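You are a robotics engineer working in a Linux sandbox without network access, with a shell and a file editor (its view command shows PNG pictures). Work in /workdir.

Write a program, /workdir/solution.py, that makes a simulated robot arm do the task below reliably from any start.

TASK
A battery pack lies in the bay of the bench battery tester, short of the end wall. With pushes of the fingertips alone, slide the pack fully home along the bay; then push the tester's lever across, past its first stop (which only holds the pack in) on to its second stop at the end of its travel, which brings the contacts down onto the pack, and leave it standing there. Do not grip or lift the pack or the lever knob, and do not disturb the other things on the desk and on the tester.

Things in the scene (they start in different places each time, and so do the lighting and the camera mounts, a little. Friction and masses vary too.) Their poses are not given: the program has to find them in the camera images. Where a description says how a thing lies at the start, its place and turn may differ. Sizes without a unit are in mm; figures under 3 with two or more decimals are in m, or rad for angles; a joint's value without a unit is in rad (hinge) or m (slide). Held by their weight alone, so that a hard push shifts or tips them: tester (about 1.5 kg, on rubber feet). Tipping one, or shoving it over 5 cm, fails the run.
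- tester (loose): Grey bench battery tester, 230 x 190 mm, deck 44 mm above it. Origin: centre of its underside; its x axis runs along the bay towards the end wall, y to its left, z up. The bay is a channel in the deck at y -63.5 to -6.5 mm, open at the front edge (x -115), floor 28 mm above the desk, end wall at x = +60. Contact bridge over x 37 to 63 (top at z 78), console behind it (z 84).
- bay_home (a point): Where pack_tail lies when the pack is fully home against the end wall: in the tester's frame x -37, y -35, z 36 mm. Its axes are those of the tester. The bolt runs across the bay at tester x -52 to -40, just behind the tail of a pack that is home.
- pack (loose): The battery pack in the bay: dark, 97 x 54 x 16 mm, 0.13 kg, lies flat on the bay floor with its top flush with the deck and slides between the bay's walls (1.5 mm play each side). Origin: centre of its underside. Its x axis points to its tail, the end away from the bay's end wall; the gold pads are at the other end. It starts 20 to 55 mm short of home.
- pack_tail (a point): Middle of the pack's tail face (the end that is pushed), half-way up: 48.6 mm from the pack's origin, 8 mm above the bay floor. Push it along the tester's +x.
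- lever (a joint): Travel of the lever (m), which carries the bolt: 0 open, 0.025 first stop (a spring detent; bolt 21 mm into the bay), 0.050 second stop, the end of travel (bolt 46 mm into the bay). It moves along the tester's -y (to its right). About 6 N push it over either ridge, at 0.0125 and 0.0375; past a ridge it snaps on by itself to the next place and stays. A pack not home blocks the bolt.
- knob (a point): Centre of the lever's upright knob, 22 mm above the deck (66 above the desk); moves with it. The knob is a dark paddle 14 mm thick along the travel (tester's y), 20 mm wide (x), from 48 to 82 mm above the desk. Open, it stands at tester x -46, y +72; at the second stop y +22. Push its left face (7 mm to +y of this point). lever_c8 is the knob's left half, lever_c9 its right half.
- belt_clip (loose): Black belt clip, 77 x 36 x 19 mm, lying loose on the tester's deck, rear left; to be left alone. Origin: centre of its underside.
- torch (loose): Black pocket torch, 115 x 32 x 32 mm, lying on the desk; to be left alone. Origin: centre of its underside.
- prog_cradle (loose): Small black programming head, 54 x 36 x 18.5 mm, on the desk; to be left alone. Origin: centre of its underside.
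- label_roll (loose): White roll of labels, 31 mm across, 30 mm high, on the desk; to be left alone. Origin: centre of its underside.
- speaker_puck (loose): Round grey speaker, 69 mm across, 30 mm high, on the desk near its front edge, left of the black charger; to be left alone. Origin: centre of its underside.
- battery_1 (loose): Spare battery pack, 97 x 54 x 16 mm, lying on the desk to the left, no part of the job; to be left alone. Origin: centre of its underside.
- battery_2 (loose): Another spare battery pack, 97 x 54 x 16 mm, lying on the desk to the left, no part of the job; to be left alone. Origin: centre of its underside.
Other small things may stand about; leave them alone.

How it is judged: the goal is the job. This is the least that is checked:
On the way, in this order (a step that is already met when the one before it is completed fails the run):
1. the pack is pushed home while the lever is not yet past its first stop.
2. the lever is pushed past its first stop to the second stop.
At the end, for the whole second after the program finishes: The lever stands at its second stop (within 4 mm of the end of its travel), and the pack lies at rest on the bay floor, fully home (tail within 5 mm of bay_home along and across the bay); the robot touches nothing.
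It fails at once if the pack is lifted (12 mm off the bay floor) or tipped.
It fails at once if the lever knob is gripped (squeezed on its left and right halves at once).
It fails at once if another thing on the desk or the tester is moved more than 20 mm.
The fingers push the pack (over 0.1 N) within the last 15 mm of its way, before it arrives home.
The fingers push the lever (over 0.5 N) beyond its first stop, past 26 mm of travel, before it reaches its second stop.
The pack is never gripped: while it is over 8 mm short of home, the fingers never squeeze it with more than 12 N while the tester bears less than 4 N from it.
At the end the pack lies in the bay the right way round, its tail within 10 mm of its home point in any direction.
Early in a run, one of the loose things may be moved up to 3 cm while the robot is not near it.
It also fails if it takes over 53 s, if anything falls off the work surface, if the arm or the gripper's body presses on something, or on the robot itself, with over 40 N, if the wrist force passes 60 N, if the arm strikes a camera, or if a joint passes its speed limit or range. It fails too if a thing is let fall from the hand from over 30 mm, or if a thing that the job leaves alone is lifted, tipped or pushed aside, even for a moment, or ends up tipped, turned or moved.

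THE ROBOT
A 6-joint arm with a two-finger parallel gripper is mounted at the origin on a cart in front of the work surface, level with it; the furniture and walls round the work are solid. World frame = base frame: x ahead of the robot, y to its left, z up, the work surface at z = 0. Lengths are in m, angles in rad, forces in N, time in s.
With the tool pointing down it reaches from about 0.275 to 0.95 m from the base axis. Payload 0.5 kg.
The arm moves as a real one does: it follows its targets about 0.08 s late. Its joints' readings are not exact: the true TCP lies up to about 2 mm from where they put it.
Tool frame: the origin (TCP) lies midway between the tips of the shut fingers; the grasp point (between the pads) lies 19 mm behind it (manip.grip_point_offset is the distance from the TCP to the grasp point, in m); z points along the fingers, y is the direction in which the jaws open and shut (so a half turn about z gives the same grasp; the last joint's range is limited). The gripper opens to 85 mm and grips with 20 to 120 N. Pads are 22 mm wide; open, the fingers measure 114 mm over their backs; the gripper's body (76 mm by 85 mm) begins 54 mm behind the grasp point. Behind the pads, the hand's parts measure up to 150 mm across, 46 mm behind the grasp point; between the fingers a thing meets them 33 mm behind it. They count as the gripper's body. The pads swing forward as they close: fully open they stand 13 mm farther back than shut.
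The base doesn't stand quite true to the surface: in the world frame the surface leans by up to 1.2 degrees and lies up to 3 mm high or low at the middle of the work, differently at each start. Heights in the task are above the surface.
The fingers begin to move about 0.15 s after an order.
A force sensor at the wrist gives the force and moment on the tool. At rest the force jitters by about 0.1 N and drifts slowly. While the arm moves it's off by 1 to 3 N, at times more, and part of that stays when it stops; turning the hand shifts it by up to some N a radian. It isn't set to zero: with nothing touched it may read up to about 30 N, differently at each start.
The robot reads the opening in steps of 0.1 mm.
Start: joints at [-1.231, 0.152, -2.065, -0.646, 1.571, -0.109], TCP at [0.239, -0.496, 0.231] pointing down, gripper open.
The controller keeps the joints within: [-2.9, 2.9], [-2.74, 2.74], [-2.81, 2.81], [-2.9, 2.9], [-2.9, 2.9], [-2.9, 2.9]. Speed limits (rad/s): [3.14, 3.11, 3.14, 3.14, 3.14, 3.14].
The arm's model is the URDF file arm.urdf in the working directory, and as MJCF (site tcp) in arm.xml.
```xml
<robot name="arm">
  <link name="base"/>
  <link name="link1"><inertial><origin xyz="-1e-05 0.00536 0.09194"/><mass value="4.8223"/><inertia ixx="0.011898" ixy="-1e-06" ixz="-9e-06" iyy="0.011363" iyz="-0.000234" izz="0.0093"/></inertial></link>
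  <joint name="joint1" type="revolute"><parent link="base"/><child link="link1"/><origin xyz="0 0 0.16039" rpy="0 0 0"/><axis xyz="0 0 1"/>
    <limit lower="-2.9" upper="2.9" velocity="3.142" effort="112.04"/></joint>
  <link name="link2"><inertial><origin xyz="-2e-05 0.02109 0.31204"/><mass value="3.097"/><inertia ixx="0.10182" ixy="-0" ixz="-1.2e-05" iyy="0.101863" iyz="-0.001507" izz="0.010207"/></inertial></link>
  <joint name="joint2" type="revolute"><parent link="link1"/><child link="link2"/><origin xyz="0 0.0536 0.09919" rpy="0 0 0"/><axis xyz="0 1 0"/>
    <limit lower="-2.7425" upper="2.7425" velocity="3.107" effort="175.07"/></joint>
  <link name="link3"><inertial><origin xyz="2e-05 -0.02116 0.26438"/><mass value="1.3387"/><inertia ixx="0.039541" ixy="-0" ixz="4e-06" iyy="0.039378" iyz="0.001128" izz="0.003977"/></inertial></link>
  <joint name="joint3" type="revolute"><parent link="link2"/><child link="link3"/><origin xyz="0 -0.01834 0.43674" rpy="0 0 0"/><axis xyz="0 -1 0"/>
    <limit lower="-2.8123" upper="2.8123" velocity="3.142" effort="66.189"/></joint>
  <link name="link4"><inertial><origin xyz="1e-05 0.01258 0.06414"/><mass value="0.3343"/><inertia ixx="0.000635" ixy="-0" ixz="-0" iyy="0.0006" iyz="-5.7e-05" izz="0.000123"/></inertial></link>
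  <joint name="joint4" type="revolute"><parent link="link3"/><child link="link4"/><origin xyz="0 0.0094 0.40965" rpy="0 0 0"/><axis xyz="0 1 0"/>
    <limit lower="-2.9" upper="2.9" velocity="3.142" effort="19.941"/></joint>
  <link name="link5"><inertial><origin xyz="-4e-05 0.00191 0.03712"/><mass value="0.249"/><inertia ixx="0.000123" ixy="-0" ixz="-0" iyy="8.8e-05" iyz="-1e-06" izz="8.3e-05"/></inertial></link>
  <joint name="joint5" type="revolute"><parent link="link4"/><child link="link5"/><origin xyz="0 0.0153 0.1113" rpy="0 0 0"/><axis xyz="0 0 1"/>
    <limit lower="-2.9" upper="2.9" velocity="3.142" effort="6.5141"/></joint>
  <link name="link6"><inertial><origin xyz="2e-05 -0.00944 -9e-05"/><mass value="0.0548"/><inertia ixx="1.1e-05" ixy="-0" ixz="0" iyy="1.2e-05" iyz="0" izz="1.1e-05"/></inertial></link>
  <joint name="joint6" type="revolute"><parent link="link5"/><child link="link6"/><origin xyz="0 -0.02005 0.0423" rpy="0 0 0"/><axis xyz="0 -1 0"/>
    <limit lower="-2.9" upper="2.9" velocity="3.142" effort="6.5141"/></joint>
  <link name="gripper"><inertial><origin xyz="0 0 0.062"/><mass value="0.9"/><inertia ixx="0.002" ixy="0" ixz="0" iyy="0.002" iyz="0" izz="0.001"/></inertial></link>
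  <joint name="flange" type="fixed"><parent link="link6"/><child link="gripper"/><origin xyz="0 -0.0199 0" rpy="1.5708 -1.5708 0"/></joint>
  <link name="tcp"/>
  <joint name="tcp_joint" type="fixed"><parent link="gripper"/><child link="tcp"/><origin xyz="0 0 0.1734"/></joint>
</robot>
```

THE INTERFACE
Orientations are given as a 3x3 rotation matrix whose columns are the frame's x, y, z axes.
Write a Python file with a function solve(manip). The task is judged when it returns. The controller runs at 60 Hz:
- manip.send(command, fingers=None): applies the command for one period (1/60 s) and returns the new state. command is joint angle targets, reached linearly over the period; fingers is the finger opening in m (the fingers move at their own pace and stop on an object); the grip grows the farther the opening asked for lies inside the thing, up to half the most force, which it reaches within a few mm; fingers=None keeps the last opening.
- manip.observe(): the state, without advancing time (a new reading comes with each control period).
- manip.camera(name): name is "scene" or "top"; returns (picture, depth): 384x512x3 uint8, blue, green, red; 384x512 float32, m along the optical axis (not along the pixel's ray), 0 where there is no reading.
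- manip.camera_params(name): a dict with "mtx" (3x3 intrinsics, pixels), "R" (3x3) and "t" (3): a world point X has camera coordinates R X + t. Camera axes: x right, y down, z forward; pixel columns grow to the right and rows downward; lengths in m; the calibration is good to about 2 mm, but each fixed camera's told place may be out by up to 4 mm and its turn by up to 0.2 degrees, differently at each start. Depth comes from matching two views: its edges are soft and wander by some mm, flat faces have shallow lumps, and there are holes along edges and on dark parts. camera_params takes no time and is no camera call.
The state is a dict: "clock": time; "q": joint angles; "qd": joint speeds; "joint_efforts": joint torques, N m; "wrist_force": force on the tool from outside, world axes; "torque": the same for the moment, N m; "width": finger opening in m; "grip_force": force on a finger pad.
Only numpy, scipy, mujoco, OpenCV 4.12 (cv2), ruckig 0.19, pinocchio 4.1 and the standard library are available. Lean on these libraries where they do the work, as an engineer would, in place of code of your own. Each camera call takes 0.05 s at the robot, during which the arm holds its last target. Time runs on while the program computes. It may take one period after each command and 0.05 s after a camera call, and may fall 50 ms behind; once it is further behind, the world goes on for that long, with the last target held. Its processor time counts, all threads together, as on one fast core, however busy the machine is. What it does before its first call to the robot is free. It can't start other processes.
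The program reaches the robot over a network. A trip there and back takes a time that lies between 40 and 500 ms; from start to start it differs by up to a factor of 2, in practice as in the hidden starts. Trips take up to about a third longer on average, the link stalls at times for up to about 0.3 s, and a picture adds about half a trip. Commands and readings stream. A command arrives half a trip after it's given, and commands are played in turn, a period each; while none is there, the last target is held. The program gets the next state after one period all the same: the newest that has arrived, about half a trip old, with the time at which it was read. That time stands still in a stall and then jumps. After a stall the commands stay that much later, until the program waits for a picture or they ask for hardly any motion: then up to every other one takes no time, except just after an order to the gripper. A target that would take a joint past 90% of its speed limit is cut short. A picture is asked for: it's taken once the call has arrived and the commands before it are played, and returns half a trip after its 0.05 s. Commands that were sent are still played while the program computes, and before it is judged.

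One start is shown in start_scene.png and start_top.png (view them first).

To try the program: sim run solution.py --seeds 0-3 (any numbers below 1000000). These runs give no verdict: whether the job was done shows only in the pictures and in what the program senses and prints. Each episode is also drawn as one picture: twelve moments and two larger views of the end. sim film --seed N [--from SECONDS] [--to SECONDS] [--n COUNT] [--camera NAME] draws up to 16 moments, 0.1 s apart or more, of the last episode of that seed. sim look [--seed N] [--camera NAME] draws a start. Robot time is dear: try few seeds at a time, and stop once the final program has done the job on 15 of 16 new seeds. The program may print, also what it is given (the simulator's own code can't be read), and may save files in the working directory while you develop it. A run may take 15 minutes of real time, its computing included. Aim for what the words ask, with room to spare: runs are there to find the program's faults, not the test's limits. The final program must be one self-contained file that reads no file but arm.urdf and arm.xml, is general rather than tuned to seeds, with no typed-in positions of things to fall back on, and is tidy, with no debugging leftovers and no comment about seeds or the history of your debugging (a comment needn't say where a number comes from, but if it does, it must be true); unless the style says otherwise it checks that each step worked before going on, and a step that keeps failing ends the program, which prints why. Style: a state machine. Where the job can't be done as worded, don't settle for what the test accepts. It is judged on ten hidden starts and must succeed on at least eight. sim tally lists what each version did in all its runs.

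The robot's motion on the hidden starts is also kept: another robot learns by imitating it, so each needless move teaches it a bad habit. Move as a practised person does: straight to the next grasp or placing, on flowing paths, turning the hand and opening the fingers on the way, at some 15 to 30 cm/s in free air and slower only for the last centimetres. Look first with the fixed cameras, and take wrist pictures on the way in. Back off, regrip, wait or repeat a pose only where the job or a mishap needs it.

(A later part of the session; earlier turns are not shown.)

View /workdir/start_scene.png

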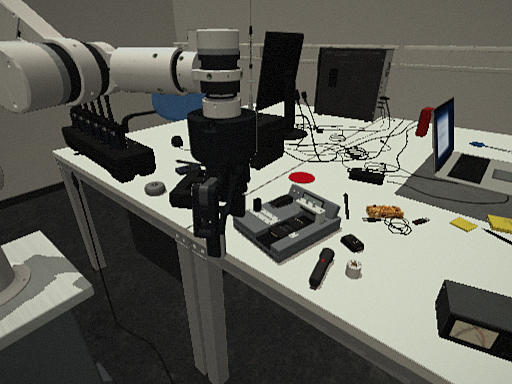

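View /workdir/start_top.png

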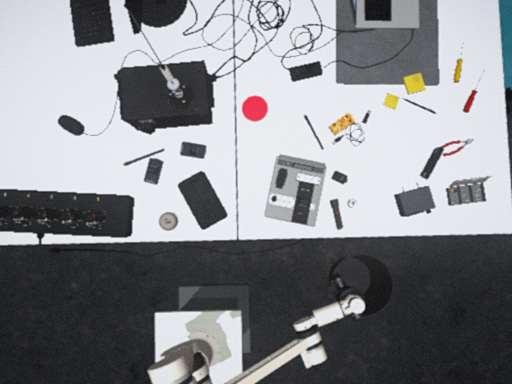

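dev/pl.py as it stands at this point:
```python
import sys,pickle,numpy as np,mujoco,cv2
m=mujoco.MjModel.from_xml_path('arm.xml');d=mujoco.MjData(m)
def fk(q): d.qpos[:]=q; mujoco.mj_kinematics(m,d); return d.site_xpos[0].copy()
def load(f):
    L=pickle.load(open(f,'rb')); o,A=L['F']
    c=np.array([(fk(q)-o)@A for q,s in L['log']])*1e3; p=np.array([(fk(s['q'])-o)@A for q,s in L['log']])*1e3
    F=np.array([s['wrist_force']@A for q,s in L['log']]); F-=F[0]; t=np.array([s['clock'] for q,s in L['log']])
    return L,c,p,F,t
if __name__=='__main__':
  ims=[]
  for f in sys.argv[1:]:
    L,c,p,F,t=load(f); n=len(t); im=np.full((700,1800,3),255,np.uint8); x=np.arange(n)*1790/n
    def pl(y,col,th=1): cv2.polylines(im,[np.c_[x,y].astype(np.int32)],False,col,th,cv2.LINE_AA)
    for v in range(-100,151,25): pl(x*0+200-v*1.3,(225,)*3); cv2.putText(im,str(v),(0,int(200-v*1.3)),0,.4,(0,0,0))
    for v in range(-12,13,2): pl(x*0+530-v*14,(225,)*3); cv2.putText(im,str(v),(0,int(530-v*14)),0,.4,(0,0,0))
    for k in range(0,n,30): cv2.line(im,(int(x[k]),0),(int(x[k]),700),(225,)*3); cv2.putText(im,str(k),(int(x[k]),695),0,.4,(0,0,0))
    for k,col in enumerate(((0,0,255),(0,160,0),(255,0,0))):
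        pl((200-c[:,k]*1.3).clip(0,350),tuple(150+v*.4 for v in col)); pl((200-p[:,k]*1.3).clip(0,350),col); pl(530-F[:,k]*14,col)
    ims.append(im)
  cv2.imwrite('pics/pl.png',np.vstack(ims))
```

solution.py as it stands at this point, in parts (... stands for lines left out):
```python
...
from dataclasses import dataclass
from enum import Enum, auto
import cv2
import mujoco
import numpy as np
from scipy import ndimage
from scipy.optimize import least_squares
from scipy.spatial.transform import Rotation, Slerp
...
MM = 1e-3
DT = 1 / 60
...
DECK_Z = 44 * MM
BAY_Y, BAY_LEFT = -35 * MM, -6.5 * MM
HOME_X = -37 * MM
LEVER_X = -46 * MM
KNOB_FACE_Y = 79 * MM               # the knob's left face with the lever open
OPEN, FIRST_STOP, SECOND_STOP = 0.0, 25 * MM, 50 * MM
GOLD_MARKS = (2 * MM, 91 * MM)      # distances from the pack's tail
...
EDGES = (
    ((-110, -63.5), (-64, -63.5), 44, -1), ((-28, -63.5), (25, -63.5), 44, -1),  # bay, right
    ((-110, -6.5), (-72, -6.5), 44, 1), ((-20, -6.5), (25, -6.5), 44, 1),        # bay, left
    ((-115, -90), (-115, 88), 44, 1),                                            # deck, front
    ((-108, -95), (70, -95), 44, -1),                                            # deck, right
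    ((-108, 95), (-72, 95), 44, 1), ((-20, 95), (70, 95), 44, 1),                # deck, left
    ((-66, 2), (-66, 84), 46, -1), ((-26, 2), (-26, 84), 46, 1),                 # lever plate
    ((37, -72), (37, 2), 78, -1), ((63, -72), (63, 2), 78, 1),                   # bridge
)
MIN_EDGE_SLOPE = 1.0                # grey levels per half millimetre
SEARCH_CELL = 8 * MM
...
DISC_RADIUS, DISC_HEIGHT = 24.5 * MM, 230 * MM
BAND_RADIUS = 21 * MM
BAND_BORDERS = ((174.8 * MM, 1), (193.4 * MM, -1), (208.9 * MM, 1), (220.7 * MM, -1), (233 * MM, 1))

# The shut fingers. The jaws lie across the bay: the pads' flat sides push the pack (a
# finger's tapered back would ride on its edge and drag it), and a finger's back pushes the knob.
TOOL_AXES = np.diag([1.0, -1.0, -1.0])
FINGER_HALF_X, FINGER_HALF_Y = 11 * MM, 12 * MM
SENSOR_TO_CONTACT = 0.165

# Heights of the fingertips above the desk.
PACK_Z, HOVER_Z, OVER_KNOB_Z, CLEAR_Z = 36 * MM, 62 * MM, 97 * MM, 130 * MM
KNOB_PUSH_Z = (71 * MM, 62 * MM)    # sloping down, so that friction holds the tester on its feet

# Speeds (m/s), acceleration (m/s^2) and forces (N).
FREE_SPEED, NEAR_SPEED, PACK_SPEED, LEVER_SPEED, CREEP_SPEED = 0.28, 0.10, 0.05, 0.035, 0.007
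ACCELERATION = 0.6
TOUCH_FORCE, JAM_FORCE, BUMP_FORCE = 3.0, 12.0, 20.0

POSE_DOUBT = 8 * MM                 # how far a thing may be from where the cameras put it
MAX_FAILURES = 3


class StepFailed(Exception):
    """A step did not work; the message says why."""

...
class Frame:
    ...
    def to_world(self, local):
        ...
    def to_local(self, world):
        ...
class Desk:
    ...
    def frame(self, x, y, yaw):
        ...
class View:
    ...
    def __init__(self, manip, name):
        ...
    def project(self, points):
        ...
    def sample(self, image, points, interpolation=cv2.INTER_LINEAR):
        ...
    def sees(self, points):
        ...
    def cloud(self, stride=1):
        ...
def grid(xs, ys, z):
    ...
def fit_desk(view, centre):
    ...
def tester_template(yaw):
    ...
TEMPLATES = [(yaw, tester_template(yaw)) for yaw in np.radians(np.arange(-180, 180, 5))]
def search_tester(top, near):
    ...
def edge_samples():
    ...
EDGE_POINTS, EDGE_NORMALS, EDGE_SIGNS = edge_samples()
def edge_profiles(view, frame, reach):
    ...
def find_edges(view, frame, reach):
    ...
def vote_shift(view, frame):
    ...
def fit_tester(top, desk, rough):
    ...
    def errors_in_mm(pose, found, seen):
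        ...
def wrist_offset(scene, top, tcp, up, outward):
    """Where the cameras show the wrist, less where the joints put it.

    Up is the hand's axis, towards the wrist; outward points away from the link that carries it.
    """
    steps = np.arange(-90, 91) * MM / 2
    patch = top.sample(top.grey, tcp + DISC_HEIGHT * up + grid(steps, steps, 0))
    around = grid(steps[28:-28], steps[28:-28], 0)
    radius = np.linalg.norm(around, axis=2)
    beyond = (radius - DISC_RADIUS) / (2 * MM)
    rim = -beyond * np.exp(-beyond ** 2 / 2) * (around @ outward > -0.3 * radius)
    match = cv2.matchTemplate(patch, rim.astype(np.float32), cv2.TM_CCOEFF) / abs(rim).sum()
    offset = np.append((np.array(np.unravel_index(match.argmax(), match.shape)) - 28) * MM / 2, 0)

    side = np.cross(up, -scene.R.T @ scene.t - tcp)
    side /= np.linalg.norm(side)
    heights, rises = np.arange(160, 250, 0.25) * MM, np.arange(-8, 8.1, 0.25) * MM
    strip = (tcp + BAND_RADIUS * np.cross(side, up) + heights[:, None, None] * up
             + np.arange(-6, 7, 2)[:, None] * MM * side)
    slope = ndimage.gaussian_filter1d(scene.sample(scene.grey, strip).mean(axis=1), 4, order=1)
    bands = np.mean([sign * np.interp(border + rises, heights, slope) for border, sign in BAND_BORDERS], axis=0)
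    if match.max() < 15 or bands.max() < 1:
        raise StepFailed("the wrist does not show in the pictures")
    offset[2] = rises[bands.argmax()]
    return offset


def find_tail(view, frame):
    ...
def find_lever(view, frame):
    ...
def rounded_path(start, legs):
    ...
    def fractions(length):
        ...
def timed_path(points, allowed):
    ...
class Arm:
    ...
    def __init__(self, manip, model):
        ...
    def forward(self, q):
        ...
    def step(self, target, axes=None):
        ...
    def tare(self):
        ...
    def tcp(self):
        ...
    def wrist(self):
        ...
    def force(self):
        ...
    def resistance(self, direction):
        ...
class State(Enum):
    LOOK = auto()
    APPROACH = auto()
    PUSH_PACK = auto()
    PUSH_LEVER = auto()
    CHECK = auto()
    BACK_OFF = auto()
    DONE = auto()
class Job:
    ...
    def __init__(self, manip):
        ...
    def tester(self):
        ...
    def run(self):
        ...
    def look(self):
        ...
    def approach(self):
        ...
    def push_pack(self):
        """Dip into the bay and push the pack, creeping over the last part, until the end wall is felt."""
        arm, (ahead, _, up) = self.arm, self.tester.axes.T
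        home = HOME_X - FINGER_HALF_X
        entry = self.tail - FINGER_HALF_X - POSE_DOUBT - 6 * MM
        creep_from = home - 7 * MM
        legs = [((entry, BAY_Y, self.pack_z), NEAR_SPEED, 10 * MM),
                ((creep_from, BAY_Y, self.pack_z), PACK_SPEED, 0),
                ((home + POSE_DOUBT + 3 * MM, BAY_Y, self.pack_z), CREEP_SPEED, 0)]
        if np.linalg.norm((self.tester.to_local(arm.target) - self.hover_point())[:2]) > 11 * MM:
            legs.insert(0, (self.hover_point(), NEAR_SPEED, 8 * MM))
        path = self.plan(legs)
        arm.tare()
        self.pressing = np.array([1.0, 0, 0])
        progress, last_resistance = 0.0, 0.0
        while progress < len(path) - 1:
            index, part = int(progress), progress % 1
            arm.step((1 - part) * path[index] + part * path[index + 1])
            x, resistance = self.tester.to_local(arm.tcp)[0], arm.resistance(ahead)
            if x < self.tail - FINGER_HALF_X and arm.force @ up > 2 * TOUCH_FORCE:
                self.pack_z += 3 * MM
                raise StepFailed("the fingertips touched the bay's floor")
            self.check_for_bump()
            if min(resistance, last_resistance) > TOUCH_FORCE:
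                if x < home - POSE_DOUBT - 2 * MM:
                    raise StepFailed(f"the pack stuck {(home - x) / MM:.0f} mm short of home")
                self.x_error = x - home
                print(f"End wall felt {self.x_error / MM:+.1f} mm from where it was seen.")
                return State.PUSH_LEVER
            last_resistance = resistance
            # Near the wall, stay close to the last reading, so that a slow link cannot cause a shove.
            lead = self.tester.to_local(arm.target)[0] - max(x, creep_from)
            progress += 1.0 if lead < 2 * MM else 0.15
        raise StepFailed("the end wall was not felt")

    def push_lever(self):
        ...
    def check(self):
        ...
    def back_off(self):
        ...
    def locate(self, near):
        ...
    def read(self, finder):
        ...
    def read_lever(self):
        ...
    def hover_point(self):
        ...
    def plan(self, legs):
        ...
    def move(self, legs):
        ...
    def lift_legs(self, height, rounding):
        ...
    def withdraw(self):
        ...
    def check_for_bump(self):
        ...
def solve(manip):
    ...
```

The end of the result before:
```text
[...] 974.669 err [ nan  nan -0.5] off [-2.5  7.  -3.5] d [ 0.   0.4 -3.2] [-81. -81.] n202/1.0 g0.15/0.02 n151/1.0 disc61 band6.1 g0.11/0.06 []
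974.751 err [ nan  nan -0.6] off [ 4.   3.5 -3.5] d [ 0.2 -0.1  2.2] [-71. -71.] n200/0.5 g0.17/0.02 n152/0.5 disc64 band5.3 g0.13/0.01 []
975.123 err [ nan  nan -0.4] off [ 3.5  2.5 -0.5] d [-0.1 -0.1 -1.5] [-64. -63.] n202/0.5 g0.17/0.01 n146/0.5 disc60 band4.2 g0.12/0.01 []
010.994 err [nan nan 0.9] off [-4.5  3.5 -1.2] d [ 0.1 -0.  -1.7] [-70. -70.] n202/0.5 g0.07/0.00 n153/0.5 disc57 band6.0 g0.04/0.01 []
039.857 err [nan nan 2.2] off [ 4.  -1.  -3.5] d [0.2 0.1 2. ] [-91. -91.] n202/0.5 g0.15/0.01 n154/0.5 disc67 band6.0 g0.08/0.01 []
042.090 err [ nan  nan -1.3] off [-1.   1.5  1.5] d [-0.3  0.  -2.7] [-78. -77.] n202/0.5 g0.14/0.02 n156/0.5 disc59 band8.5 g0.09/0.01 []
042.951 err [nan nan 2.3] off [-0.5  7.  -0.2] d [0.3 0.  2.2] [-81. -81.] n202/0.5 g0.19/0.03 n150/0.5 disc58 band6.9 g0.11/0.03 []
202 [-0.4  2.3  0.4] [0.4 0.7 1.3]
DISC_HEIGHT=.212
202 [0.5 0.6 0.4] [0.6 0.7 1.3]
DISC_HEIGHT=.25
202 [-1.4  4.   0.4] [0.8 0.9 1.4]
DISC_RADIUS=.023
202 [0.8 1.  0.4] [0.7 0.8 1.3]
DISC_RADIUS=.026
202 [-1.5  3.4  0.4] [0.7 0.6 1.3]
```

```bash
cd /workdir; python - <<'E'
s=open('solution.py').read()
def r(a,b):
    global s
    assert s.count(a)==1,a; s=s.replace(a,b)
r("= 11 * MM, 12 * MM","= 11 * MM, 14.5 * MM"); r("POSE_DOUBT = 8 * MM","POSE_DOUBT = 6 * MM"); r("home - 7 * MM","home - 4 * MM")
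r("x < home - POSE_DOUBT - 2 * MM","x < home - POSE_DOUBT")
r("    around = grid(steps[28:-28], steps[28:-28], 0)\n","    margin = 28                         # half-millimetre steps searched to each side\n    around = grid(steps[margin:-margin], steps[margin:-margin], 0)\n"); r("match.shape)) - 28)","match.shape)) - margin)")
r('''    """Where the cameras show the wrist, less where the joints put it.
''','''    """Where the cameras show the wrist, less where the joints put it: x, y by its disc, z by its bands.
''')
open('solution.py','w').write(s)
E
cat solution.py dev/logwrap.py > dev/x.py; sim run dev/x.py --seeds 204-205 | grep -v drawn;  sim run dev/x.py --seeds 111 | grep -v drawn; python dev/pl.py logs/*; sed -n '/^class State/,$p' solution.py; awk 'length>115' solution.py
```

View /workdir/pics/pl.png

```text
seed 204: ran (10.42 s, 0.17 s of it while the program computed)
  peaks (forces smoothed over 0.04 s; joint_speed as a share of its limit): {'wrist_N': 13.72, 'joint_speed': 0.15}
  printed:
    pose [ 636.8 -297.5 -165.3] tail None xerr 0.0
    pose [ 637.  -297.4 -164. ] tail -91.0 xerr 0.0
    End wall felt -1.8 mm from where it was seen.
    pose [ 636.8 -297.3 -163.6] tail -91.0 xerr -1.8
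    The pushes moved the tester 0.1 mm and +0.0 deg.
    Done: the pack is home and the lever stands at its second stop.
    /workdir/logs/1799222267.724.pkl
seed 205: ran (10.49 s, 0.21 s of it while the program computed)
  peaks (forces smoothed over 0.04 s; joint_speed as a share of its limit): {'wrist_N': 11.66, 'joint_speed': 0.14}
  printed:
    pose [ 587.8 -316.9 -186.4] tail None xerr 0.0
    pose [ 587.7 -316.9 -186.9] tail -78.0 xerr 0.0
    End wall felt -0.9 mm from where it was seen.
    pose [ 587.5 -316.6 -185.9] tail -77.0 xerr -0.9
    The pushes moved the tester 0.3 mm and +0.1 deg.
    Done: the pack is home and the lever stands at its second stop.
    /workdir/logs/1799222271.819.pkl
2 run
seed 111: ran (9.83 s, 0.12 s of it while the program computed)
  peaks (forces smoothed over 0.04 s; joint_speed as a share of its limit): {'wrist_N': 12.01, 'joint_speed': 0.22}
  printed:
    pose [ 554.3 -343.1   93.5] tail None xerr 0.0
    pose [ 553.8 -343.2   91.3] tail -66.0 xerr 0.0
    End wall felt -0.6 mm from where it was seen.
    pose [ 554.3 -343.3   90. ] tail -65.0 xerr -0.6
    The pushes moved the tester 0.5 mm and -0.1 deg.
    Done: the pack is home and the lever stands at its second stop.
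    /workdir/logs/1799222314.523.pkl
1 run
class State(Enum):
    LOOK = auto()
    APPROACH = auto()
    PUSH_PACK = auto()
    PUSH_LEVER = auto()
    CHECK = auto()
    BACK_OFF = auto()
    DONE = auto()


class Job:
    """The state machine. Each state's method returns the next state or raises StepFailed."""

    def __init__(self, manip):
        model = mujoco.MjModel.from_xml_path("arm.xml")
        self.manip, self.arm = manip, Arm(manip, model)
        self.scene = self.top = None        # the latest views
        self.pose = self.seen = None        # the tester as they show it: (x, y, yaw) and Frame
        self.camera_offset = np.zeros(3)    # where the cameras show a thing, less where the arm finds it
        self.pack_z = PACK_Z
        self.tail = None                    # local x of the pack's tail
        self.lever, self.lever_touched = OPEN, False
        self.x_error = 0.0                  # where the end wall was felt, less where it was seen
        self.pressing = None                # local direction of the push under way

    @property
    def tester(self):
        """The tester's frame in the arm's terms."""
        return Frame(self.seen.origin - self.camera_offset, self.seen.axes)

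    def run(self):
        handlers = {State.LOOK: self.look, State.APPROACH: self.approach, State.PUSH_PACK: self.push_pack,
                    State.PUSH_LEVER: self.push_lever, State.CHECK: self.check, State.BACK_OFF: self.back_off}
        state, failures = State.LOOK, 0
        while state is not State.DONE:
            try:
                state = handlers[state]()
            except StepFailed as failure:
                failures += 1
                print(f"{state.name} failed: {failure}")
                state = State.BACK_OFF
                if failures == MAX_FAILURES:
                    self.back_off()
                    print(f"Giving up after {failures} failures.")
                    return
        print("Done: the pack is home and the lever stands at its second stop.")

    # States

    def look(self):
        """Find the tester, and from the lever and the pack tell what is left to do."""
        self.locate(None)
        if self.lever_touched:
            self.read_lever()
        if self.lever == SECOND_STOP:
            return State.DONE
        if self.lever == FIRST_STOP:
            return State.PUSH_LEVER
        self.tail = self.read(find_tail)
        if self.tail is None:
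            raise StepFailed("the pack does not show in the bay")
        return State.APPROACH

    def approach(self):
        """Go to just above the bay, behind the pack, and look again, now with the wrist beside the work."""
        legs = [(self.hover_point(), FREE_SPEED, 0)]
        here = self.tester.to_local(self.arm.target)
        if here[2] < CLEAR_Z + 10 * MM:     # keep above the knob until the bay is reached
            legs.insert(0, ((*self.hover_point()[:2], here[2] - 10 * MM), FREE_SPEED, 30 * MM))
        self.move(legs)
        self.locate(self.pose)
        self.camera_offset = wrist_offset(self.scene, self.top, *self.arm.wrist())
        tail = self.read(find_tail)
        if tail is not None:                # from here the hand may hide the pack
            self.tail = tail
        return State.PUSH_PACK

    def push_pack(self):
        """Dip into the bay and push the pack, creeping over the last part, until the end wall is felt."""
        arm, (ahead, _, up) = self.arm, self.tester.axes.T
        home = HOME_X - FINGER_HALF_X
        entry = self.tail - FINGER_HALF_X - POSE_DOUBT - 6 * MM
        creep_from = home - 4 * MM
        legs = [((entry, BAY_Y, self.pack_z), NEAR_SPEED, 10 * MM),
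                ((creep_from, BAY_Y, self.pack_z), PACK_SPEED, 0),
                ((home + POSE_DOUBT + 3 * MM, BAY_Y, self.pack_z), CREEP_SPEED, 0)]
        if np.linalg.norm((self.tester.to_local(arm.target) - self.hover_point())[:2]) > 11 * MM:
            legs.insert(0, (self.hover_point(), NEAR_SPEED, 8 * MM))
        path = self.plan(legs)
        arm.tare()
        self.pressing = np.array([1.0, 0, 0])
        progress, last_resistance = 0.0, 0.0
        while progress < len(path) - 1:
            index, part = int(progress), progress % 1
            arm.step((1 - part) * path[index] + part * path[index + 1])
            x, resistance = self.tester.to_local(arm.tcp)[0], arm.resistance(ahead)
            if x < self.tail - FINGER_HALF_X and arm.force @ up > 2 * TOUCH_FORCE:
                self.pack_z += 3 * MM
                raise StepFailed("the fingertips touched the bay's floor")
            self.check_for_bump()
            if min(resistance, last_resistance) > TOUCH_FORCE:
                if x < home - POSE_DOUBT:
                    raise StepFailed(f"the pack stuck {(home - x) / MM:.0f} mm short of home")
                self.x_error = x - home
                print(f"End wall felt {self.x_error / MM:+.1f} mm from where it was seen.")
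                return State.PUSH_LEVER
            last_resistance = resistance
            # Near the wall, stay close to the last reading, so that a slow link cannot cause a shove.
            lead = self.tester.to_local(arm.target)[0] - max(x, creep_from)
            progress += 1.0 if lead < 2 * MM else 0.15
        raise StepFailed("the end wall was not felt")

    def push_lever(self):
        """Arc over the knob and push its left face until the lever snaps over its last ridge."""
        arm, right = self.arm, -self.tester.axes[:, 1]
        x = LEVER_X + self.x_error
        touch = KNOB_FACE_Y - self.lever + FINGER_HALF_Y
        stroke = SECOND_STOP - self.lever - 6 * MM      # half-way from the last ridge to the end stop
        start, limit = touch + POSE_DOUBT + 6 * MM, touch - stroke - POSE_DOUBT
        path = self.plan(self.lift_legs(OVER_KNOB_Z, 40 * MM) + [
            ((x, start, OVER_KNOB_Z), FREE_SPEED, 15 * MM),
            ((x, start, KNOB_PUSH_Z[0]), NEAR_SPEED, 8 * MM),
            ((x, limit, KNOB_PUSH_Z[1]), LEVER_SPEED, 0)])
        self.pressing, contact, y = None, None, None
        for point in path:
            arm.step(point)
            last_y, y = y, self.tester.to_local(arm.tcp)[1]
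            if self.pressing is None:
                if y > touch:       # the hand has passed over the knob
                    self.pressing, self.lever_touched = np.array([0, -1.0, 0]), True
                continue
            self.check_for_bump()
            resistance = arm.resistance(right)
            if resistance > JAM_FORCE:
                raise StepFailed("the lever is blocked")
            if contact is None:
                if resistance > TOUCH_FORCE:
                    contact = np.clip(touch, y, last_y)     # readings jump after a stall of the link
                elif y < touch - 2 * POSE_DOUBT:
                    break
            elif resistance > TOUCH_FORCE and 18 * MM < contact - y < 22 * MM:
                raise StepFailed("the lever did not snap on after its ridge")
            elif self.tester.to_local(point)[1] < contact - stroke:
                break
        if contact is None:
            raise StepFailed("the knob was not felt")
        return State.CHECK

    def check(self):
        """Lift clear and see that the bolt is fully across, which it can be only with the pack home."""
        self.withdraw()
        before = self.pose
        self.locate(before)
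        shift = self.pose - before
        print(f"The pushes moved the tester {np.hypot(*shift[:2]) / MM:.1f} mm and {np.degrees(shift[2]):+.1f} deg.")
        self.read_lever()
        if self.lever != SECOND_STOP:
            raise StepFailed("the bolt is not seen at the second stop")
        return State.DONE

    def back_off(self):
        """After a failure, get clear of the tester for a fresh look."""
        if self.seen is not None and self.tester.to_local(self.arm.target)[2] < CLEAR_Z - 10 * MM:
            self.withdraw()
        return State.LOOK

    # Helpers

    def locate(self, near):
        """Take both pictures and find the tester in them."""
        self.scene, self.top = View(self.manip, "scene"), View(self.manip, "top")
        rough = search_tester(self.top, near)
        desk = fit_desk(self.scene, rough[:2])
        self.pose = fit_tester(self.top, desk, rough)
        self.seen = desk.frame(*self.pose)

    def read(self, finder):
        """What the finder makes of the top view or, failing that, of the scene view."""
        value = finder(self.top, self.seen)
        if value is None:       # the offset's x and y belong to the top camera, its z to the scene camera
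            value = finder(self.scene, Frame(self.seen.origin - self.camera_offset * (1, 1, 0), self.seen.axes))
        return value

    def read_lever(self):
        stop = self.read(find_lever)
        if stop is None:
            raise StepFailed("the bolt is hidden from both cameras")
        self.lever = stop

    def hover_point(self):
        return np.array([self.tail - FINGER_HALF_X - POSE_DOUBT - 12 * MM, BAY_Y, HOVER_Z])

    def plan(self, legs):
        """The timed world path from the present target along legs with local end points."""
        legs = [(self.tester.to_world(point), speed, rounding) for point, speed, rounding in legs]
        return timed_path(*rounded_path(self.arm.target, legs))

    def move(self, legs):
        """Move through free air, turning the hand on the way to the nearer of its two working poses."""
        axes = self.tester.axes @ TOOL_AXES
        if axes[:, 0] @ self.arm.axes[:, 0] < 0:
            axes = axes * (-1, -1, 1)
        path = self.plan(legs)
        u = np.linspace(0, 1, len(path))
        turn = Slerp([0, 1], Rotation.from_matrix([self.arm.axes, axes]))(u * u * (3 - 2 * u))
        self.arm.tare()
        for point, rotation in zip(path, turn.as_matrix()):
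            self.arm.step(point, rotation)
            self.check_for_bump()

    def lift_legs(self, height, rounding):
        """Legs that ease off whatever is being pushed and then rise, so that nothing is dragged up."""
        here, legs = self.tester.to_local(self.arm.target), []
        if self.pressing is not None:
            here = here - 8 * MM * self.pressing + (0, 0, 2 * MM)
            legs.append((here, NEAR_SPEED, 4 * MM))
        return legs + [((here[0], here[1], height), FREE_SPEED, rounding)]

    def withdraw(self):
        for point in self.plan(self.lift_legs(CLEAR_Z, 0)):
            self.arm.step(point)
        self.pressing = None

    def check_for_bump(self):
        force = np.linalg.norm(self.arm.force)
        if force > BUMP_FORCE:
            raise StepFailed(f"the hand met something with {force:.0f} N")


def solve(manip):
    Job(manip).run()
        print(f"The pushes moved the tester {np.hypot(*shift[:2]) / MM:.1f} mm and {np.degrees(shift[2]):+.1f} deg.")
```

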